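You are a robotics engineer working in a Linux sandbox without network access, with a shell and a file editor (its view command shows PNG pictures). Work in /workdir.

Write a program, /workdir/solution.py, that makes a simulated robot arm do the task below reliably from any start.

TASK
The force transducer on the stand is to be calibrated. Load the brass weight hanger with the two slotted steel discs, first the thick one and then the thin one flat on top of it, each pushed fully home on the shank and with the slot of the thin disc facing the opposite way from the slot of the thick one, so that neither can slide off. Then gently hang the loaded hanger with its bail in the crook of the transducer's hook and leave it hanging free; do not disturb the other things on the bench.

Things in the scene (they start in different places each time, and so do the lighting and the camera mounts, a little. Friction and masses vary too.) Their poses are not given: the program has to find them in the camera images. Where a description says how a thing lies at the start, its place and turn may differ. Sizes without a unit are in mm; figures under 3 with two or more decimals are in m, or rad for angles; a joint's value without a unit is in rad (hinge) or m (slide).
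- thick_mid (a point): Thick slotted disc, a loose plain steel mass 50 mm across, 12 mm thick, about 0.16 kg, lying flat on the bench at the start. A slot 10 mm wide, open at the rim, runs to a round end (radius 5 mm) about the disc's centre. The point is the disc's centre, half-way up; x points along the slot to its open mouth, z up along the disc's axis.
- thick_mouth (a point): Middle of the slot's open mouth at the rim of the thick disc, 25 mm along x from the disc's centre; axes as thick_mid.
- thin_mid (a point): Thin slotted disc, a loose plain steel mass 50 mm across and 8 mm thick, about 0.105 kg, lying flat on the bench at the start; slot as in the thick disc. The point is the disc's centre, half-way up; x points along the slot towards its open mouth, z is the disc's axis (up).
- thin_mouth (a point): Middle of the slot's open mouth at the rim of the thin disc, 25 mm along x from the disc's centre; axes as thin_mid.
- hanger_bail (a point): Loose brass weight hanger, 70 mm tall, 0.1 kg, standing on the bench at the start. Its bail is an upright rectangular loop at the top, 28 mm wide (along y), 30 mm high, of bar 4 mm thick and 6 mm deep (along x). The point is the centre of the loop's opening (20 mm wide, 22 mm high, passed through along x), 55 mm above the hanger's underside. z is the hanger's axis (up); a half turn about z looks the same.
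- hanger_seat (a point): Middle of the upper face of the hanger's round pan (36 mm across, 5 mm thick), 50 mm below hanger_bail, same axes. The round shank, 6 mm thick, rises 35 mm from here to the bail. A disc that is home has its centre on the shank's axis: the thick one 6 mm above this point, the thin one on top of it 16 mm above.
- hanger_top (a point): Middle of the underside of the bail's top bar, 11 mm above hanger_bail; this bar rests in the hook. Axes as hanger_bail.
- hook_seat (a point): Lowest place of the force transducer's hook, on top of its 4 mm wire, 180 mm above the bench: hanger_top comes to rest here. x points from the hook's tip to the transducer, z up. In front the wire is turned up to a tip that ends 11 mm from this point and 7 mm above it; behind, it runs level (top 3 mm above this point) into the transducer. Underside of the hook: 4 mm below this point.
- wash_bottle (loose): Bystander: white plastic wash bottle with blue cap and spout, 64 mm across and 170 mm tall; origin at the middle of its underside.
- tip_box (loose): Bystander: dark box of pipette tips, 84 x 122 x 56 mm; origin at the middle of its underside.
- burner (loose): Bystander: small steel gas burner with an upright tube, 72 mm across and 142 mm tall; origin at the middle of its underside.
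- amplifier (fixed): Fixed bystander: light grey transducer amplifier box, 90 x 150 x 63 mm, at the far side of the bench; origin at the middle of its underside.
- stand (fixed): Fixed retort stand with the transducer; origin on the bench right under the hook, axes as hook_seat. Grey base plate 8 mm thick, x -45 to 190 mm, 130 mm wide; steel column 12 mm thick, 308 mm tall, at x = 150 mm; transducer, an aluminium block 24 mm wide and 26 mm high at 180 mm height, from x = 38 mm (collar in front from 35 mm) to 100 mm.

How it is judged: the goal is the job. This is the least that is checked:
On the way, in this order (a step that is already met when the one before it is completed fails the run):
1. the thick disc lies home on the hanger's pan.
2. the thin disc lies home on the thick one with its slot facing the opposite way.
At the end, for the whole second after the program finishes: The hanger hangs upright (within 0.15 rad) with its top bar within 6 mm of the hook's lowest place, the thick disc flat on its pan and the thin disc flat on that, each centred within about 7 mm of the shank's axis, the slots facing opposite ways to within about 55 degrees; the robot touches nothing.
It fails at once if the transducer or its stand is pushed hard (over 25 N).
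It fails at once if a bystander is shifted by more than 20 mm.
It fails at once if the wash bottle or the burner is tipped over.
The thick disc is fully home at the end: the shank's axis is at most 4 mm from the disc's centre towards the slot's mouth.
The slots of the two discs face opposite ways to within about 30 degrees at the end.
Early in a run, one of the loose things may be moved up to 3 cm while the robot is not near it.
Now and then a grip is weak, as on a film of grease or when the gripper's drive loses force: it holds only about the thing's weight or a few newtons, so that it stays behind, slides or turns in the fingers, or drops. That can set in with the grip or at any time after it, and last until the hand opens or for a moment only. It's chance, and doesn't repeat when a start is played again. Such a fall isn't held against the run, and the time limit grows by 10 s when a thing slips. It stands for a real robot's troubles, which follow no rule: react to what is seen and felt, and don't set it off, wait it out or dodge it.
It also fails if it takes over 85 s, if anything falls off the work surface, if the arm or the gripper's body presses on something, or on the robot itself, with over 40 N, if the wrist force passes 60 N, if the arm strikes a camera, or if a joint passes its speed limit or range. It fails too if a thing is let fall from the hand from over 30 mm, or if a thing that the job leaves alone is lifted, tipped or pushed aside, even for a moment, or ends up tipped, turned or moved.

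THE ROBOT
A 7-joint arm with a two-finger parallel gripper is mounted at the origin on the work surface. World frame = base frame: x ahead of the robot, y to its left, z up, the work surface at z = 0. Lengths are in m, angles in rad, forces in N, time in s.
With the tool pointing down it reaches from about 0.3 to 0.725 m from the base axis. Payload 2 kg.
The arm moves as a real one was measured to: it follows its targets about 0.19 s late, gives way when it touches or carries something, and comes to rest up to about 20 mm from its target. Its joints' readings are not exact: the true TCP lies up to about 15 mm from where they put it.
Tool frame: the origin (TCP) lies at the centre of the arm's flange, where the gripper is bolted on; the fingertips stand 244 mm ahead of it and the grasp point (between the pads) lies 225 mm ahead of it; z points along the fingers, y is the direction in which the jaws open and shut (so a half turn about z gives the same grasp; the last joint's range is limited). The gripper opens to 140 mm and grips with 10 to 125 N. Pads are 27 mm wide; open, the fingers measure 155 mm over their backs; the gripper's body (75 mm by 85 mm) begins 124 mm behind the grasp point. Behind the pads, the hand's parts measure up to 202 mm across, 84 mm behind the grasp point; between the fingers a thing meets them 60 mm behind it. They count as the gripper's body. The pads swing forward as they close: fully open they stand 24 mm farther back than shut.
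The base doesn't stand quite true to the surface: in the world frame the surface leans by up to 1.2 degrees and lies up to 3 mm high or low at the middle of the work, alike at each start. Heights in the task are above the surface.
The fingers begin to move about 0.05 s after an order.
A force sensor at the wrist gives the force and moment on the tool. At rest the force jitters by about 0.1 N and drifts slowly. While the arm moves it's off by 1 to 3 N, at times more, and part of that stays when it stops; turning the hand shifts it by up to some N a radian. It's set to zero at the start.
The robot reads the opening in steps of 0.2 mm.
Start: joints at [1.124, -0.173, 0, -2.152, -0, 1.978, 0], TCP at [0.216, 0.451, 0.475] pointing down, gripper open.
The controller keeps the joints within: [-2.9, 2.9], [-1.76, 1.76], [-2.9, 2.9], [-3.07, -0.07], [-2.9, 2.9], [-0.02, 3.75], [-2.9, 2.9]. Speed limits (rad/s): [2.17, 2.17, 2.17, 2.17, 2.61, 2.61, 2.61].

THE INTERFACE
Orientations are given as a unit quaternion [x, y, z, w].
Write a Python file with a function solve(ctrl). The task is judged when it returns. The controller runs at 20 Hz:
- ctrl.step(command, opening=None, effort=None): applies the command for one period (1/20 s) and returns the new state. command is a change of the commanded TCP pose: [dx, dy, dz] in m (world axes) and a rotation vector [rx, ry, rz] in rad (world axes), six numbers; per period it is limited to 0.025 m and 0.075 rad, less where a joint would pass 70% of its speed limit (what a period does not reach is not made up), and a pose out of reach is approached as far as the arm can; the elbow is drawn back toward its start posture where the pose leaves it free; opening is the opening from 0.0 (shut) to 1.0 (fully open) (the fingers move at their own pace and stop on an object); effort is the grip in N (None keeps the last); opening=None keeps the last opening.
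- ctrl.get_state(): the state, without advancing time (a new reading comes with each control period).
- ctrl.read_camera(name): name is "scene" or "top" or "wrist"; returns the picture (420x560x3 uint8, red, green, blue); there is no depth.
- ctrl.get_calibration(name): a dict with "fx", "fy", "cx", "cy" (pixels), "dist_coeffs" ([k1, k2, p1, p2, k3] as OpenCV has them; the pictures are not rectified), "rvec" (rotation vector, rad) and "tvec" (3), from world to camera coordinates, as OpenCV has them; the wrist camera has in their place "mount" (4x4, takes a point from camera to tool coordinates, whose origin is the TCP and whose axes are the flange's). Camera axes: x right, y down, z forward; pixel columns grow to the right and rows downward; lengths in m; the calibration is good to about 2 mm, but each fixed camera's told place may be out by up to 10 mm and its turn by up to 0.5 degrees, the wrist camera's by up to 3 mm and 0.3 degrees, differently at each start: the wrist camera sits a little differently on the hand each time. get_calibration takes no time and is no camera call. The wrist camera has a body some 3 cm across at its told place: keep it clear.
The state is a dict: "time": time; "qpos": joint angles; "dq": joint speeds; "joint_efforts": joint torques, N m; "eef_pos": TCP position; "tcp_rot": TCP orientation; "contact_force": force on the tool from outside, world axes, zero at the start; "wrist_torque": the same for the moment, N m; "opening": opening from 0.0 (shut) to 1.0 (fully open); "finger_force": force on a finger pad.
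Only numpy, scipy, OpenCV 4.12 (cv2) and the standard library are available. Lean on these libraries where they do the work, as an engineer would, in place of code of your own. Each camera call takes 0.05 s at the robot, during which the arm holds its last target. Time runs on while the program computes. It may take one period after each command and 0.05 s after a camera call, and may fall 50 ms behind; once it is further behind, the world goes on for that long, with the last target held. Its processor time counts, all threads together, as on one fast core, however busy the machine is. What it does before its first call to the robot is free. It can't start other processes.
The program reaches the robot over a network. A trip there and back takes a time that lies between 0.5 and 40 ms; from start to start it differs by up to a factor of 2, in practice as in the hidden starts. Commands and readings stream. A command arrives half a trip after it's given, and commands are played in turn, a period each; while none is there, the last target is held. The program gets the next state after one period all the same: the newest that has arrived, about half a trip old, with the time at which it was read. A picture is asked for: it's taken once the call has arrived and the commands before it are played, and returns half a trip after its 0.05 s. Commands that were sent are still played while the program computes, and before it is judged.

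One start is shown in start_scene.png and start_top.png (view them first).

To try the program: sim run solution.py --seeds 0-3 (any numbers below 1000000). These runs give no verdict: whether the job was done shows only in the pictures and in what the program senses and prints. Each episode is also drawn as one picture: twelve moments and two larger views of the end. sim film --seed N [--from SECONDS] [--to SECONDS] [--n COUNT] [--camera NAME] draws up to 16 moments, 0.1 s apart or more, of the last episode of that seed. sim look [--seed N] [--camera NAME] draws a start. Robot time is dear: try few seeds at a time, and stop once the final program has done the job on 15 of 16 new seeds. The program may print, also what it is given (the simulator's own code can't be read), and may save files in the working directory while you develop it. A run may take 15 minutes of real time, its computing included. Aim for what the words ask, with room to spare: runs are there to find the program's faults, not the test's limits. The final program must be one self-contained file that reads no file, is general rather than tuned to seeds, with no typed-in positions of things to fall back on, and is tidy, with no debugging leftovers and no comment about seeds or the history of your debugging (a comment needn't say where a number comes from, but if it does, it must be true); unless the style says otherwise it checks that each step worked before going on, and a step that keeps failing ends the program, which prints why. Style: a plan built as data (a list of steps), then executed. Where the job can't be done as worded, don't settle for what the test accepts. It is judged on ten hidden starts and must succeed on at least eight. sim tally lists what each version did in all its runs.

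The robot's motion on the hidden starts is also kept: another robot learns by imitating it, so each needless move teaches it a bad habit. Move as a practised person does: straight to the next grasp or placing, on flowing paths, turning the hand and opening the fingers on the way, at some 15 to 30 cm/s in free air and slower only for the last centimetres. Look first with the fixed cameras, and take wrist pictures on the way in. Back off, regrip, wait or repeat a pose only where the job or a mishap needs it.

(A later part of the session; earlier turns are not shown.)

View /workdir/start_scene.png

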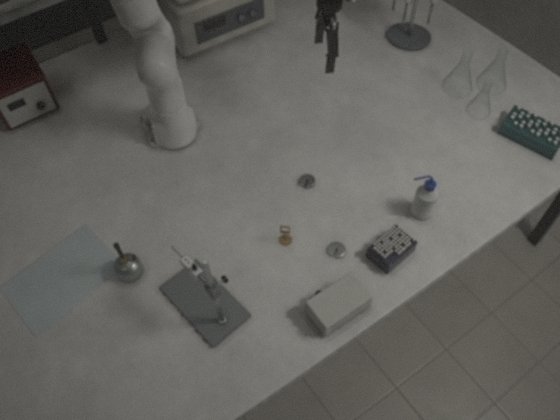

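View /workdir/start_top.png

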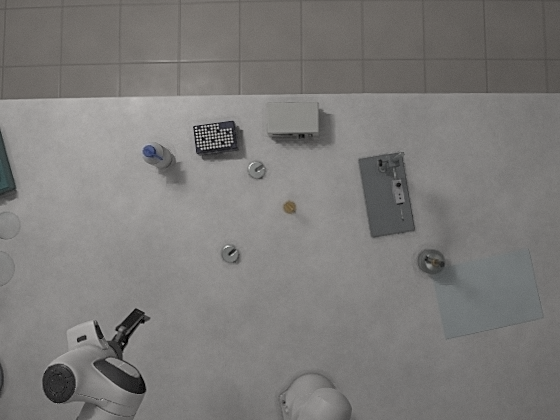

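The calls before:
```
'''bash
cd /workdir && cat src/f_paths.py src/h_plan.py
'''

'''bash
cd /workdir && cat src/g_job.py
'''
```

```text
# ---------------------------------------------------------------- paths and turns

OPEN_WIDTH = 66 * MM                # the opening with which the fingers pass a disc
DISC_GATE = 46 * MM                 # how far from the shank a disc starts to be slid on
WRIST_RANGE = 2.6                   # the largest turn of the hand from the arm's own direction


def hand_shape(width, load=None):
    """The hand as boxes [x, |y|, half x, half y, low, high] about the fingertips.

    load is the range of heights, in mm, of the discs that the hand carries.
    """
    half = width / 2 / MM
    boxes = [(0, half + 4, 14, 4, 0, 60), (0, half + 14, 15, 14, 60, 78),
             (0, 0, 19, 66 + 0.55 * half, 78, 145), (0, 0, 38, 58, 145, 170), (0, 0, 40, 43, 170, 244),
             (-74, 0, 18, 34, 205, 244), (0, 0, 70, 70, 244, 400)]
    if load:
        boxes += [(0, 0, 24, 12, *load), (0, 0, 20, 20, *load)]
    return np.array(boxes) * MM


def clearances(poses, shape, obstacles):
    """The gap between the hand at each pose (rows) and each obstacle (columns)."""
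    poses = np.atleast_2d(poses)[:, None, None]
    x, y, radius, low, high, _ = obstacles.T[..., None]
    dx, dy, c, s = x - poses[..., 0], y - poses[..., 1], np.cos(poses[..., 3]), np.sin(poses[..., 3])
    ahead = np.maximum(abs(c * dx + s * dy - shape[:, 0]) - shape[:, 2], 0)
    aside = np.maximum(abs(abs(c * dy - s * dx) - shape[:, 1]) - shape[:, 3], 0)
    vertical = np.maximum(poses[..., 2] + shape[:, 4] - high, low - poses[..., 2] - shape[:, 5])
    return np.maximum(np.hypot(ahead, aside) - radius, vertical).min(-1)


def pose_penalty(poses, obstacles):
    """The time, in s, that it is worth to avoid each pose for its gaps and its wrist angle."""
    lack = obstacles[:, 5] - clearances(poses, hand_shape(OPEN_WIDTH), obstacles)
    wrist = abs(poses[:, 3] - np.arctan2(poses[:, 1], poses[:, 0]))
    return (np.maximum(lack.max(1), 0) / (10 * MM)) ** 2 + 100 * (wrist > WRIST_RANGE)


def leg_cost(start, end):
    """Roughly the time of a move, with a little extra for any turning."""
    turning = abs(end[..., 3] - start[..., 3]) / TURN_SPEED
    moving = 0.5 + np.linalg.norm(end[..., :2] - start[..., :2], axis=-1) / SPEED
    return np.maximum(moving, turning) + 0.3 * turning


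def arches(start, end, lift, drop):
    """Ways from pose to pose as lists of strokes (change, duration, delay), the best first.

    They rise at least lift above the start and come down at least drop onto the end.
    """
    across = (end - start) * [1, 1, 0, 1]
    t_across, climb, ways = stroke_time(across), rise(end[2] - start[2] - lift), []
    if climb[2] > 50 * MM:
        # A thing bound for a high place is kept low for the first part of the way.
        t_climb = stroke_time(climb)
        for margin in (0.1, 0.3, 0.5):
            t_both = max(1.1 * t_across, t_climb + margin)
            yield [(rise(lift), 0.45, 0), (across, t_both, 0.2), (climb, t_climb, 0.2 + t_both - margin - t_climb)]
    for top in max(start[2] + lift, end[2] + drop) + np.array([0, 15, 30, 45, 60, 80, 110, 150, 200]) * MM:
        up, down = rise(top - start[2]), rise(end[2] - top)
        t_up, t_down = (stroke_time(c) if abs(c[2]) > MM else PERIOD for c in (up, down))
        for early, late, ease in itertools.product((0.3, 0.55, 0.85), (0.3, 0.55, 0.85), (0.5, 0)):
            total = max(early * t_up + t_across + late * t_down, t_up + t_down)
            rising, sinking = max(t_up, ease * total), max(t_down, ease * total)
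            ways.append((total + 5 * top - 0.1 * ease, [(up, rising, 0), (across, t_across, early * t_up),
                                                        (down, sinking, total - sinking)]))
    for _, strokes in sorted(ways, key=lambda way: way[0]):
        yield strokes


def route(start, end, shape, obstacles, lift, drop):
    """The best arch that keeps clear of the obstacles, or else the one that comes nearest to it."""
    wanted = np.minimum(obstacles[:, 5], clearances([start, end], shape, obstacles).min(0) - 2.5 * MM)
    best = (-np.inf, None)
    for strokes in arches(start, end, lift, drop):
        times = np.linspace(0, max(duration + delay for _, duration, delay in strokes), 32)[:, None]
        path = start + sum(change * ease_in_out((times - delay) / duration)
                           for change, duration, delay in strokes)
        slack = (clearances(path, shape, obstacles) - wanted).min()
        if slack >= 0:
            return strokes
        best = max(best, (slack, strokes), key=lambda item: item[0])
    return best[1]


def with_yaws(xyz, yaws):
    return np.c_[np.broadcast_to(xyz, (len(yaws), 3)), yaws]


def disc_grasps(face, obstacles):
    """Hand poses on a disc that leave its slot free, the slot's turn in the hand, and penalties."""
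    skews = np.tile(np.radians([0, -15, 15, -30, 30]), 5)
    slots = np.repeat(np.arange(-2, 3) * np.pi, 5) + skews
    poses = with_yaws(face[:3] - [0, 0, 10 * MM], wrap(face[3]) - slots)
    # With the slot away from the camera the hanger shows only between the fingers, or not at all.
    hidden = (np.cos(slots) > 0) * (0.3 + 2.0 * ((skews > 0) | (skews < -0.4)))
    penalty = pose_penalty(poses, obstacles) + 4 * abs(skews) + hidden
    keep = np.argsort(penalty)[:8]
    return poses[keep], slots[keep], penalty[keep]


def loading_cost(start, hanger, yaws, slot, obstacles):
    """The cost of bringing a held disc to the hanger with each of the hand's turns."""
    home = with_yaws(hanger[:3] + [0, 0, 10 * MM], yaws)
    gate = home - np.c_[DISC_GATE * heading(yaws + slot), np.zeros((len(yaws), 2))]
    way = (hanger - start)[:2]
    over_the_top = heading(yaws + slot) @ way < -0.3 * np.linalg.norm(way)
    return (leg_cost(start, gate) + 0.6 * over_the_top
            + np.maximum(pose_penalty(home, obstacles), pose_penalty(gate, obstacles)))


# ---------------------------------------------------------------- the plan

MAX_FAILURES = 4        # of any one step


@dataclass
class Step:
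    name: str
    thing: str              # what has to be found again if the step fails
    action: Callable        # does the step and checks it, raising StepFailed if it did not work
    done: Callable          # tells whether the step's result still stands
    failures: int = 0


def build_plan(job):
    plan = [Step("survey the bench", "bench", job.survey, lambda: job.stand is not None)]
    for disc in THICKNESS:
        plan += [Step(f"pick up the {disc} disc", disc, partial(job.pick_disc, disc),
                      lambda disc=disc: job.held == disc or disc in job.loaded),
                 Step(f"load the {disc} disc", disc, partial(job.load_disc, disc),
                      lambda disc=disc: disc in job.loaded)]
    return plan + [Step("pick up the hanger", "hanger", job.pick_hanger, lambda: job.held == "hanger" or job.hung),
                   Step("hang the hanger", "hanger", job.hang, lambda: job.hung)]


def execute(plan, job):
    """Do the first step whose result does not stand, until none is left."""
    while step := next((step for step in plan if not step.done()), None):
        try:
            step.action()
        except StepFailed as failure:
            print(f"Could not {step.name}: {failure}.")
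            job.recover(step.thing)
            step.failures += 1
            if step.failures >= MAX_FAILURES and not step.done():
                raise Hopeless(f"the step '{step.name}' keeps failing") from failure


def solve(ctrl):
    job = Job(ctrl)
    try:
        execute(build_plan(job), job)
    except (Hopeless, StepFailed) as reason:
        print(f"Giving up: {reason}.")
    else:
        print("The loaded hanger hangs in the hook.")
```

```text
# ---------------------------------------------------------------- the job

GRIP = 35.0                                     # N
TIP_GAP = {"thick": 2.5 * MM, "thin": 1.5 * MM}     # fingertips above the underside of a held disc
SEAT = {"thick": PAN_TOP, "thin": PAN_TOP + THICKNESS["thick"]}     # where each disc comes to lie
SLIDE_GAP = {"thick": 10 * MM, "thin": 7 * MM}      # how far above that it is slid on
BAIL_GRIP = 33 * MM                 # fingertips above the underside of the held hanger
HOOK_GATE = 48 * MM                 # how far before the hook's seat the bail starts to be threaded
THREAD_LIFT = 13 * MM               # the top bar's height over the seat, with the hook mid-opening
BENCH_GUESS = 5 * MM                # the bench is taken to lie high until it has been touched
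HALF_TURN = np.arange(9) * np.pi / 9
HANGER_BOUNDS = cylinder(20, (0, 60), 4)
HAND_YAWS = np.arange(-15, 16) * np.pi / 12


def level_distance(a, b):
    return np.linalg.norm(a[:2] - b[:2])


class Job:
    """What is known of the bench, and the steps of the plan."""

    def __init__(self, ctrl):
        self.fixed = {name: ctrl.get_calibration(name) for name in ("top", "scene")}
        self.lenses = {name: Lens(cal) for name, cal in self.fixed.items()}
        self.wrist = WristCamera(ctrl.get_calibration("wrist"))
        self.arm = Arm(ctrl)
        self.start = self.arm.goal.copy()
        self.hanger = self.stand = self.bystanders = None
        self.discs = {}                 # the upper faces of the discs that lie loose
        self.loaded = {}                # the slot's turn against the bail, for each disc that is home
        self.sure_of_thick = self.hung = False
        self.shaken = False             # whether the loaded hanger has fallen, which loosens the discs
        self.held, self.in_hand = None, None    # the held thing, and its pose about the fingertips
        self.hanger_seen = False        # whether the wrist camera has shown where it stands
        self.bench = None               # the bench's height, once it has been touched
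        self.camera_shifts = {}         # corrections to the fixed cameras' told places

    # ------------------------------------------------------------ looking

    def fixed_view(self, name, count=1):
        image = np.mean([self.arm.picture(name)[0] for _ in range(count)], axis=0, dtype=np.float32)
        axes = Rotation.from_rotvec(np.ravel(self.fixed[name]["rvec"])).as_matrix().T
        lens = self.lenses[name]
        centre = self.camera_shifts.get(name, 0) - axes @ np.ravel(self.fixed[name]["tvec"])
        return View(lens.undistort(image), lens.K, axes, centre)

    def wrist_view(self):
        return self.wrist.view(*self.arm.picture("wrist"))

    def comes_in_sight(self, points, earliest, latest):
        """Move on until the wrist camera has some points in sight, within a span of time left."""
        self.arm.run_until(earliest)
        while not self.wrist.shows(points, self.arm):
            if self.arm.time_left <= latest:
                return False
            self.arm.tick()
        return True

    def glance(self):
        """Look with the top camera whether a loose thing has been moved since the survey."""
        top = self.fixed_view("top")
        for name, find in (("bottle", survey_bottle), ("tip box", survey_tip_box)):
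            now = find(top)
            if level_distance(now.mean(0), self.bystanders[name].mean(0)) < 45 * MM:
                self.bystanders[name] = now
        with suppress(StepFailed):      # the arm may hide the hanger
            now = survey_hanger(top)
            if not self.loaded and 12 * MM < level_distance(now, self.hanger) < 45 * MM:
                self.hanger[:2], self.hanger_seen = now[:2], False

    def held_pose(self, view):
        """Where the held thing was when a wrist picture was taken."""
        tip, axes = view.hand
        return np.r_[tip + axes * [1, -1, -1] @ self.in_hand[:3],
                     np.arctan2(axes[1, 0], axes[0, 0]) + self.in_hand[3]]

    def note_held_pose(self, view, pose):
        change = pose - self.held_pose(view)
        self.in_hand += np.r_[change[:3] @ (view.hand[1] * [1, -1, -1]), wrap(change[3])]

    def check_held_disc(self, view):
        """Measure how the disc sits in the fingers, and mask it in the view."""
        thickness, guess = THICKNESS[self.held], self.held_pose(view)
        guess = track_disc(view, guess, thickness, 13 * MM, 0.1 * MM).pose
        guess[3] = slot_direction(view, guess)
        fit = track_disc(view, guess, thickness, 2 * MM, 0.1 * MM)
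        if fit.support < 0.65:
            raise StepFailed("the disc has turned in the fingers")
        self.note_held_pose(view, fit.pose)
        self.in_hand[1] = 0             # the pads centre it
        hide(view, [placed(cylinder(25, (-thickness / MM, 0)), fit.pose)])

    def find_hanger(self, view, reach, yaws):
        """Update the standing hanger's pose from a view, and tell whether it was seen well."""
        if self.loaded:
            fit = see_bail(view, self.hanger, reach, yaws)
        else:
            fit = see_hanger(view, self.hanger, reach, 5 * MM if self.bench is None else 0.2 * MM, yaws)
        if not (fit.good(0.62, 0.4) or fit.good(0.85, 0.22)):
            return False
        self.hanger = np.r_[fit.pose[:3], self.hanger[3] + wrap(fit.pose[3] - self.hanger[3], np.pi)]
        self.hanger_seen = True
        return True

    def disc_on_shank(self, name, slot):
        """Look at the hanger under the hand, and return the upper face of the disc on it."""
        view = self.wrist_view()
        bail = see_bail(view, self.hanger, 10 * MM, [self.hanger[3]])
        if bail.support < 0.55:
            raise StepFailed("the hanger is not where it stood")
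        self.hanger = bail.pose
        hide(view, [placed(part, self.hanger) for part in BAIL])
        guess = np.r_[self.hanger[:3], slot] + rise(SEAT[name] + THICKNESS[name])
        fit = track_disc(view, guess, THICKNESS[name], 8 * MM, 0.5 * MM)
        if fit.support < 0.55:
            raise StepFailed(f"the {name} disc is not on the shank")
        return fit.pose

    # ------------------------------------------------------------ moving

    def obstacles(self, without=()):
        along = self.stand[:2] + np.outer([-6, 8, 22, 50, 72, 94, 120, 150], heading(self.stand[3])) * MM
        rows = [*self.bystanders.values(), posts(along[:3], 7, 174, 195, 15), posts(along[3:7], 15, 165, 215, 18),
                posts(along[7], 35, 160, 200, 18), posts(along[7], 8, 0, 308, 20)]
        rows += [posts(face[:2], 25, 0, face[2] / MM, 10)
                 for name, face in self.discs.items() if name not in without]
        if "hanger" not in (*without, self.held):
            base = self.hanger[2] / MM
            load = sum(THICKNESS[name] for name in self.loaded) / MM
            rows += [posts(self.hanger[:2], 14, 0, base + 70, 14 if self.hanger_seen else 22),
                     posts(self.hanger[:2], 25 if load else 18, 0, base + 5 + load, 10)]
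        return np.vstack(rows)

    def hand_for(self, pose):
        """The hand pose that puts the held thing at a pose."""
        yaw = pose[3] - self.in_hand[3]
        return np.r_[pose[:3] - yaw_matrix(yaw) @ self.in_hand[:3], yaw]

    def travel(self, end, shape, lift, drop):
        for change, duration, delay in route(self.arm.goal, end, shape, self.obstacles(), lift, drop):
            self.arm.shift(change, duration, delay)

    def require_room(self, grasp, name):
        if clearances(grasp, hand_shape(OPEN_WIDTH), self.obstacles(("hanger", *THICKNESS))).min() < -8 * MM:
            raise Hopeless(f"the hand has no room to grasp the {name} without pushing something")

    def steer(self, end):
        """Bend the motion under way to a corrected end."""
        change = end - self.arm.goal
        self.arm.shift(change, max(stroke_time(change), min(self.arm.time_left - 0.3, 0.5), 0.25))

    def cost_of_loading(self, start, slot, yaws):
        return loading_cost(start, self.hanger, yaws, slot, self.obstacles(("hanger", *THICKNESS)))

    def cost_of_hanging(self, yaws):
        """For each turn of the hand over the hanger, the cost of each grasp of the bail; the grasps."""
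        grasps = with_yaws(self.hanger[:3] + [0, 0, BAIL_GRIP],
                           wrap(self.hanger[3], np.pi) + np.arange(-1, 2) * np.pi)
        onward = leg_cost(grasps, self.stand) + pose_penalty(grasps, self.obstacles(("hanger", *THICKNESS)))
        return 1.2 * abs(grasps[:, 3] - yaws[:, None]) / TURN_SPEED + onward, grasps

    def loading_chooser(self, name):
        """A function giving the best (cost of the rest of the job, hand yaw) for loading a disc."""
        def opposite(direction, slot):
            return wrap(direction + np.pi - slot)[..., None] + np.array([-2, 0, 2]) * np.pi

        hanging, thin_ways = self.cost_of_hanging(HAND_YAWS)[0].min(1), []
        if name == "thick":
            for grasp, slot, penalty in zip(*disc_grasps(self.discs["thin"], self.obstacles(THICKNESS))):
                fetching = leg_cost(with_yaws(self.hanger[:3], HAND_YAWS), grasp) + penalty
                thin_ways.append((fetching, slot, self.cost_of_loading(grasp, slot, HAND_YAWS) + hanging))

        def choose(start, slot):
            if name == "thick":
                yaws = HAND_YAWS
                rest = np.min([fetching + np.interp(opposite(yaws + slot, thin_slot), yaws, loading).min(1)
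                               for fetching, thin_slot, loading in thin_ways], axis=0)
            else:
                yaws = opposite(np.array(self.hanger[3] + self.loaded["thick"]), slot)
                rest = np.interp(yaws, HAND_YAWS, hanging)
            costs = self.cost_of_loading(start, slot, yaws) + rest
            return costs.min(), yaws[costs.argmin()]
        return choose

    def best_grasp(self, name):
        """The hand's turn for the grasp of a disc that makes the rest of the job quickest."""
        choose = self.loading_chooser(name)
        grasps, slots, penalties = disc_grasps(self.discs[name], self.obstacles([name]))
        onward = [choose(grasp, slot)[0] for grasp, slot in zip(grasps, slots)]
        return grasps[np.argmin(leg_cost(self.arm.target(), grasps) + penalties + onward), 3]

    # ------------------------------------------------------------ step: survey

    def survey(self):
        """Find the things with the fixed cameras, and the wrist camera's true place on the hand."""
        self.wrist.calibrate(self.arm.picture("wrist")[0])
        top, scene = self.fixed_view("top", 2), self.fixed_view("scene")
        shift = camera_error(top, self.arm)
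        top.centre += shift
        hanger, aslant = survey_hanger(top), survey_hanger(scene)
        score, stand = survey_stand(top)
        (_, first), (second_score, second) = survey_discs(top)[:2]
        if score < 0.3 or second_score < 0.12:
            raise StepFailed("the top camera does not show the stand and both discs")
        cues = np.subtract(*(thickness_cues(top, scene, face, aslant - hanger) for face in (first, second)))
        self.sure_of_thick = abs(cues.sum()) > 0.45 and cues.prod() > 0
        for name, face in zip(THICKNESS, (first, second) if cues.sum() > 0 else (second, first)):
            self.discs[name] = np.r_[face[:2], BENCH_GUESS + THICKNESS[name], face[3]]
        bail_yaw = see_hanger(scene, aslant, 15 * MM, 0.1 * MM, HALF_TURN).pose[3]
        self.hanger = np.r_[hanger[:2], BENCH_GUESS, bail_yaw]
        bottle = survey_bottle(top)
        burner = survey_burner(top, [thing[:2] for thing in (first, second, hanger, bottle[0])])
        self.bystanders = {"bottle": bottle, "tip box": survey_tip_box(top), "burner": burner}
        self.stand, self.camera_shifts["top"] = stand, shift

    # ------------------------------------------------------------ step: pick up a disc

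    def reach_disc(self, name):
        """Bring the open hand just over a disc, correcting the way by wrist pictures."""
        arm, yaw = self.arm, self.best_grasp(name)
        hover = rise(8 * MM - pad_setback(OPEN_WIDTH))
        end = np.r_[self.discs[name][:3], yaw] + hover
        far = level_distance(arm.goal, end) > 40 * MM
        self.require_room(end, f"{name} disc")
        arm.set_fingers(OPEN_WIDTH)
        self.travel(end, hand_shape(OPEN_WIDTH), 25 * MM * (far and arm.goal[2] < 0.04), 35 * MM * far)
        sightings = 0
        for earliest, latest in ((1.5, 0.7), (0.45, 0.2), (0.1, 0), (0, 0)):
            face = self.discs[name]
            if not self.comes_in_sight(placed(cylinder(30, (0,), 6), face), earliest, latest) and earliest:
                continue
            view = self.wrist_view()
            if not self.hanger_seen and self.wrist.shows(placed(HANGER_BOUNDS, self.hanger), arm):
                self.find_hanger(view, 50 * MM, HALF_TURN)
            hide(view, [placed(part, self.hanger) for part in BAIL])
            reach, z_spread = (15 * MM, 4 * MM) if sightings else (55 * MM, 8 * MM)
            fit = see_disc(view, face, THICKNESS[name], reach, z_spread)
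            if not fit.good(0.65, 0.5):
                arm.run(0.15)
                continue
            self.discs[name], sightings = fit.pose, sightings + 1
            turn = wrap(fit.pose[3] - face[3])
            yaw = yaw + turn if abs(turn) < 0.25 else self.best_grasp(name)
            self.steer(np.r_[fit.pose[:3], yaw] + hover)
            if arm.time_left < 0.5 and (sightings > 1 or fit.in_sight > 0.9):
                break
        if not sightings:
            raise StepFailed(f"the wrist camera does not show the {name} disc")
        arm.run_until(0.2)
        arm.line_up(4 * MM)

    def feel_thickness(self, name):
        """Touch a disc's face and then the bench beside it; return the thickness and the bench."""
        arm, narrow = self.arm, 24 * MM
        arm.shift(rise(pad_setback(OPEN_WIDTH)))
        arm.move_fingers(narrow, 0.3)
        face = arm.touch_down(self.discs[name][2] - 15 * MM) + pad_setback(narrow)
        arm.shift(rise(2 * MM), 0.1)
        arm.run(0.2)
        arm.move_fingers(OPEN_WIDTH, 0.3)
        bench = arm.touch_down(face - 25 * MM) + pad_setback(OPEN_WIDTH)
        return face - bench, bench

    def pick_disc(self, name):
        """Grip a disc by its rim, with the slot left free."""
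        arm = self.arm
        self.reach_disc(name)
        face = self.discs[name]
        if level_distance(face, self.hanger) < DISC_RADIUS:
            underside = self.hanger[2] + SEAT[name]
        elif self.sure_of_thick:
            arm.shift(rise(5 * MM - THICKNESS[name]), 0.35)
            underside = arm.touch_down(face[2] - 35 * MM) + pad_setback(OPEN_WIDTH)
        else:
            thickness, underside = self.feel_thickness(name)
            self.sure_of_thick = True
            if thickness < np.mean(list(THICKNESS.values())):
                self.discs = {"thick": self.discs["thin"], "thin": face}
< truncated lines 280-326 >
...ng(yaw + self.in_hand[3]))

    def load_disc(self, name):
        """Slide the held disc home on the shank and lay it down."""
        arm = self.arm
        if level_distance(arm.goal, self.hanger) > DISC_RADIUS:
            self.bring_to_shank(name)
        arm.carrying, yaw = False, arm.goal[3]
        slot = yaw + self.in_hand[3]
        arm.aim(self.before_shank(yaw, -0.8 * MM), 0.7)
        arm.run_until(0.3)
        tips = arm.touch_down(arm.goal[2] - SLIDE_GAP[name] - 10 * MM)
        felt = tips + self.in_hand[2] - THICKNESS[name] - SEAT[name] - self.hanger[2]
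        self.hanger[2] += np.clip(felt, -3 * MM, 2 * MM) / 2    # the disc may have slid down a little
        self.bench = self.hanger[2] - PLATE_TOP * (self.off_plate(self.hanger) < 0)
        face = self.disc_on_shank(name, slot)
        short = (self.hanger - face)[:2] @ heading(slot)
        if short > 2 * MM:
            arm.aim(np.r_[arm.tip[:2] + short * heading(slot), tips + 3 * MM, yaw], 0.3)
            arm.run(0.45)
            arm.touch_down(tips - 10 * MM)
        arm.release(OPEN_WIDTH)
        self.held, self.discs[name] = None, face
        arm.shift(rise(4 * MM), 0.2)
        arm.run(PERIOD)
        self.confirm_home(name, slot)
        if self.discs:
            self.glance()

    def confirm_home(self, name, slot):
        """Check that the disc under the open hand is home, and note that it is."""
        self.discs[name] = face = self.disc_on_shank(name, slot)
        short = (self.hanger - face)[:2] @ heading(slot)
        if short > 2.8 * MM or level_distance(face, self.hanger) > 5 * MM:
            raise StepFailed(f"the {name} disc is not home")
        if name == "thin" and abs(wrap(slot - self.hanger[3] - self.loaded["thick"] - np.pi)) > 0.35:
            raise StepFailed("the slots do not face opposite ways")
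        del self.discs[name]
        self.loaded[name] = slot - self.hanger[3]

    # ------------------------------------------------------------ steps: pick up and hang the hanger

    def reach_hanger(self, yaw):
        """Bring the open hand over the hanger, unless the bail is between the fingers already."""
        arm = self.arm
        ahead, aside = abs((self.hanger - arm.goal)[:2] @ yaw_matrix(arm.goal[3])[:2, :2])
        if ahead > 20 * MM or aside > 6 * MM:
            self.travel(np.r_[self.hanger[:3], yaw] + rise(HANGER_HEIGHT + 10 * MM), hand_shape(OPEN_WIDTH), 0, 0)
            arm.settle(8 * MM)
            if not self.find_hanger(self.wrist_view(), 25 * MM, HALF_TURN):
                raise StepFailed("the wrist camera does not show the hanger standing")
        arm.aim(np.r_[self.hanger[:2], arm.goal[2:]])

    def square_stack(self):
        """Press both discs home at once, by closing the fingers on them along their slots."""
        arm, wide = self.arm, 95 * MM
        grasps = with_yaws(self.hanger[:3] + [0, 0, PAN_TOP + 3 * MM],
                           wrap(self.hanger[3] + self.loaded["thick"], np.pi) + np.arange(-1.5, 2) * np.pi)
        grasp = grasps[np.argmin(leg_cost(arm.goal, grasps) + pose_penalty(grasps, self.obstacles(["hanger"])))]
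        self.require_room(grasp, "discs")
        self.reach_hanger(grasp[3])
        arm.move_fingers(wide, 0.2)
        arm.aim(np.r_[self.hanger[:2], grasp[2:]])
        arm.settle(2 * MM)
        arm.move_fingers(OPEN_WIDTH, 0.3)
        arm.grip(2 * DISC_RADIUS, GRIP)
        arm.release(OPEN_WIDTH)
        if not self.find_hanger(self.wrist_view(), 12 * MM, HALF_TURN):
            raise StepFailed("the wrist camera does not show the hanger standing")
        self.shaken = False

    def pick_hanger(self):
        """Take the bail by its sides, so that its opening stays free."""
        arm = self.arm
        if self.shaken:
            self.square_stack()
        costs, grasps = self.cost_of_hanging(arm.goal[3:])
        grasp = grasps[costs.argmin()]
        self.require_room(grasp, "hanger")
        self.reach_hanger(grasp[3])
        arm.aim(np.r_[self.hanger[:2], grasp[2], grasp[3] + wrap(self.hanger[3] - grasp[3], np.pi)])
        arm.run_until(0.15)
        arm.move_fingers(BAIL_WIDTH + 28 * MM, 0.15)
        arm.settle(3 * MM)
        arm.grip(BAIL_WIDTH, GRIP)
        self.held = "hanger"
        half_turns = np.round((self.hanger[3] - arm.pose[3]) / np.pi)
        self.loaded = {name: slot + half_turns * np.pi for name, slot in self.loaded.items()}
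        self.in_hand = rise(self.hanger[2] - arm.tip[2])
        view = self.wrist_view()
        guess = self.held_pose(view)
        fit = see_bail(view, guess, 8 * MM, [guess[3]])
        if fit.support < 0.55:
            raise StepFailed("the bail is not between the pads")
        self.note_held_pose(view, fit.pose)
        self.in_hand *= [1, 0, 1, 0]    # the pads centre and square it

    def before_hook(self, distance):
        """The hand pose that holds the bail's opening level with the hook, at a distance."""
        height = self.stand[2] + HOOK_HEIGHT + THREAD_LIFT - BAR_UNDERSIDE
        return self.hand_for(np.r_[self.stand[:2] - distance * heading(self.stand[3]), height, self.stand[3]])

    def view_past_hanger(self):
        """A wrist view with the hanger masked, once it has shown how far down the hanger sits."""
        view = self.wrist_view()
        fit = see_held_bail(view, self.held_pose(view))
        if fit.support < 0.5:
            raise StepFailed("the hanger has turned in the fingers")
        self.note_held_pose(view, fit.pose)
        hide(view, [placed(part, fit.pose) for part in BAIL + [cylinder(26, (5, 25))]])
        return view

    def hang(self):
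        """Carry the hanger to the hook, thread the bail over its tip and let it down."""
        arm, near = self.arm, 22 * MM
        self.stand[2] = self.bench
        self.travel(self.before_hook(HOOK_GATE), hand_shape(BAIL_WIDTH, (-33, -8)), 18 * MM, 0)
        arm.run_until(0.3)
        arm.carrying = False
        arm.run_until()
        plate = see_plate(view := self.view_past_hanger(), self.stand, 30 * MM)
        if plate.good(0.5, 0.25):
            self.stand[:2] = view.at_height(plate.pose[:3], self.stand[2])[:2]
        arm.aim(self.before_hook(near + 4 * MM), 0.35)
        arm.run(0.45)
        hook = see_transducer(self.view_past_hanger(), self.stand, 13 * MM)
        if not hook.good(0.65, 0.2):
            raise StepFailed("the wrist camera does not show the hook")
        self.stand = hook.pose
        arm.aim(self.before_hook(near), 0.25)
        arm.run(0.1 if np.linalg.norm(arm.goal - arm.sent) < 8 * MM else 0.4)
        arm.aim(self.before_hook(0), 0.55)
        while arm.time_left > 0:
            arm.tick()
            if -arm.push[:2] @ heading(self.stand[3]) > 4:
                raise StepFailed("the bail met the hook's tip")
        arm.touch_down(arm.goal[2] - THREAD_LIFT - 10 * MM)
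        arm.run(0.1)
        arm.release(OPEN_WIDTH)
        self.leave_hook()
        if not self.hung:
            raise StepFailed("the hanger does not hang in the hook")

    def leave_hook(self):
        """Draw the open hand off the hook, and look whether the hanger hangs in it."""
        self.arm.shift(np.r_[-25 * MM * heading(self.stand[3]), 50 * MM, 0])
        self.arm.settle(5 * MM)
        hanging = self.stand + rise(HOOK_HEIGHT - BAR_UNDERSIDE)
        view = self.wrist_view()
        fit = see_bail(view, hanging, 12 * MM, hanging[3] + np.array([-0.3, 0, 0.3]))
        self.hung = fit.good(0.65, 0.4) and level_distance(fit.pose, hanging) < 8 * MM
        if self.hung and not self.shows_load(view, fit.pose):
            raise Hopeless("the hanger hangs in the hook, but its discs are not seen on it")

    def shows_load(self, view, hanger):
        """Whether a view shows a disc on the hanger, where the thin one belongs."""
        hide(view, [placed(part, hanger) for part in BAIL])
        face = hanger + rise(SEAT["thin"] + THICKNESS["thin"])
        return see_disc(view, face, THICKNESS["thin"], 15 * MM, MM).good(0.55, 0.2)

    # ------------------------------------------------------------ after a mishap

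    def from_hook(self, poses):
        """Places in the stand's own axes."""
        return (poses[..., :2] - self.stand[:2]) @ yaw_matrix(self.stand[3])[:2, :2]

    def off_plate(self, poses):
        """How far places are outside the stand's base plate."""
        return (abs(self.from_hook(poses) - PLATE.mean(0)) - np.ptp(PLATE, axis=0) / 2).max(-1)

    def put_down(self):
        """Lay the held thing on the nearest free place, or on the hanger if it is all but home."""
        arm, name = self.arm, self.held
        if name == "hanger":
            below, shape = -self.in_hand[2], hand_shape(BAIL_WIDTH, (-33, -8))
            target, forward, gate = self.stand, heading(self.stand[3]), HOOK_GATE
        else:
            below, shape = THICKNESS[name] - self.in_hand[2], hand_shape(2 * DISC_RADIUS, (-2, 11))
            target, forward, gate = self.hanger, heading(arm.goal[3] + self.in_hand[3]), DISC_GATE
        distance = level_distance(arm.goal, target)
        if name == "hanger" or distance > 14 * MM:
            if distance < gate - 3 * MM:
                arm.shift(np.r_[(distance - gate) * forward, 0, 0])
                arm.run_until()
            places = np.insert(grid(arm.goal[:2], 0.1, 17), [2, 2], [self.bench + below, arm.goal[3]], axis=1)
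            obstacles = self.obstacles()
            crowded = (clearances(places, shape, obstacles).min(1) < 10 * MM) | (self.off_plate(places) < 35 * MM)
            costs = (np.linalg.norm((places - arm.goal)[:, :2], axis=1) / SPEED
                     + pose_penalty(places, obstacles) + 100 * crowded)
            end = places[costs.argmin()]
            end[2] = min(end[2] + 12 * MM, arm.goal[2])
            self.travel(end, shape, 0, 0)
            arm.run_until()
        with suppress(StepFailed):      # a weak grip lets the thing slide instead of pushing back
            arm.touch_down(self.bench + below - 6 * MM)
        arm.run(0.1)

    def find_fallen_hanger(self, place, view, reach):
        """Look for the hanger standing near a place, and for discs that it has shed."""
        xy = brass_place(view, np.r_[place[:2], self.bench + 45 * MM], reach)
        guess = np.r_[xy, self.bench + PLATE_TOP * (self.off_plate(xy) < 0), 0]
        fit = max(see_hanger(view, guess, 40 * MM, MM, HALF_TURN), see_bail(view, guess, 22 * MM, HALF_TURN),
                  key=lambda fit: fit.support * (fit.in_sight > 0.7))
        if not fit.good(0.72, 0.7):
            return False
        self.hanger = np.r_[fit.pose[:3], place[3] + wrap(fit.pose[3] - place[3], np.pi)]
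        if self.shaken:
            hide(view, [placed(part, self.hanger) for part in HANGER])
            chart = Chart(view, np.r_[self.hanger[:2], self.bench + 10 * MM], 0.2, 1.6 * MM)
            aside = (chart.distance_from(self.hanger[:2]) > 30 * MM) & (chart.clear > 0.99)
            shed = [face for score, face in find_discs(chart, aside, 4, 0.5)[:2] if score > 0.42]
            for name, face in zip(("thin", "thick"), shed):
                self.loaded.pop(name, None)
                self.discs[name], self.shaken, self.sure_of_thick = face, False, name == "thin"
        return True

    def find_lost(self, name, place, view, reach):
        """Look for a thing near a place in a wrist view, and tell whether it is there."""
        hide(view, [placed(np.vstack([cylinder(36, (0, 30)), cylinder(10, (142,))]),
                           np.r_[self.bystanders["burner"][0, :2], self.bench, 0])])
        if name == "hanger":
            return self.find_fallen_hanger(place, view, reach)
        load = sum(THICKNESS[other] for other in self.loaded) / MM
        hide(view, [placed(cylinder(24, (0,)), face) for other, face in self.discs.items() if other != name]
             + [placed(part, self.hanger) for part in BAIL + [cylinder(24 if load else 17, (5 + load,))]])
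        fit = see_disc(view, np.r_[place[:2], self.bench + THICKNESS[name], 0], THICKNESS[name], reach, 4 * MM)
        if fit.good(0.7, 0.55):
            self.discs[name] = fit.pose
        return fit.good(0.7, 0.55)

    def find_from_above(self, name, place):
        arm = self.arm
        xy = place[:2] + 30 * MM * heading(arm.goal[3])
        lookouts = np.array([[*xy, height, arm.goal[3]] for height in (0.11, 0.24)])
        self.travel(lookouts[pose_penalty(lookouts, self.obstacles()).argmin()], hand_shape(OPEN_WIDTH), 0, 0)
        arm.settle(5 * MM)
        return self.find_lost(name, place, self.wrist_view(), 150 * MM)

    def search(self, name, place):
        """Find a thing again: from where the hand is, from higher up, and then by the top camera."""
        arm, shape = self.arm, hand_shape(OPEN_WIDTH)
        if self.find_lost(name, place, self.wrist_view(), 80 * MM) or self.find_from_above(name, place):
            return
        self.travel(self.start, shape, 0, 0)
        arm.settle(20 * MM)
        top = self.fixed_view("top", 2)
        if name == "hanger":
            place = np.r_[survey_hanger(top)[:2], self.bench, place[3]]
            if self.find_from_above(name, place):
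                return
            raise Hopeless("the hanger is not standing upright")
        others = [self.hanger] + [face for other, face in self.discs.items() if other != name]
        for score, face in survey_discs(top):
            if score > 0.15 and min(level_distance(face, other) for other in others) > 30 * MM:
                self.discs[name] = np.r_[face[:2], self.bench + THICKNESS[name], face[3]]
                return
        raise Hopeless(f"no camera shows the {name} disc lying within reach")

    def recover(self, name):
        """Empty the hand and find the thing that a failed step was about."""
        arm = self.arm
        if self.stand is None:
            return
        if self.bench is None:
            self.bench = BENCH_GUESS
        arm.brake()
        if arm.held_width:
            with suppress(StepFailed):
                self.put_down()
        if self.held:
            place = np.r_[placed(self.in_hand[:3], arm.pose), arm.pose[3] + self.in_hand[3]]
        else:
            place = self.discs.get(name, self.hanger)
        self.shaken |= self.held == "hanger" and place[2] > self.bench + 15 * MM
        self.held = None
        self.discs.pop(name, None)
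        arm.brake()
        arm.release(OPEN_WIDTH)
        arm.shift(rise(5 * MM))
        arm.settle(4 * MM)
        if name == "hanger":
            if level_distance(place, self.stand) < 30 * MM:
                self.leave_hook()
            if not self.hung:
                self.search(name, place)
        elif level_distance(place, self.hanger) < 20 * MM:
            self.discs[name] = np.r_[place[:2], self.hanger[2] + SEAT[name] + THICKNESS[name], place[3]]
            with suppress(StepFailed):
                self.confirm_home(name, place[3])
        else:
            self.search(name, place)
```

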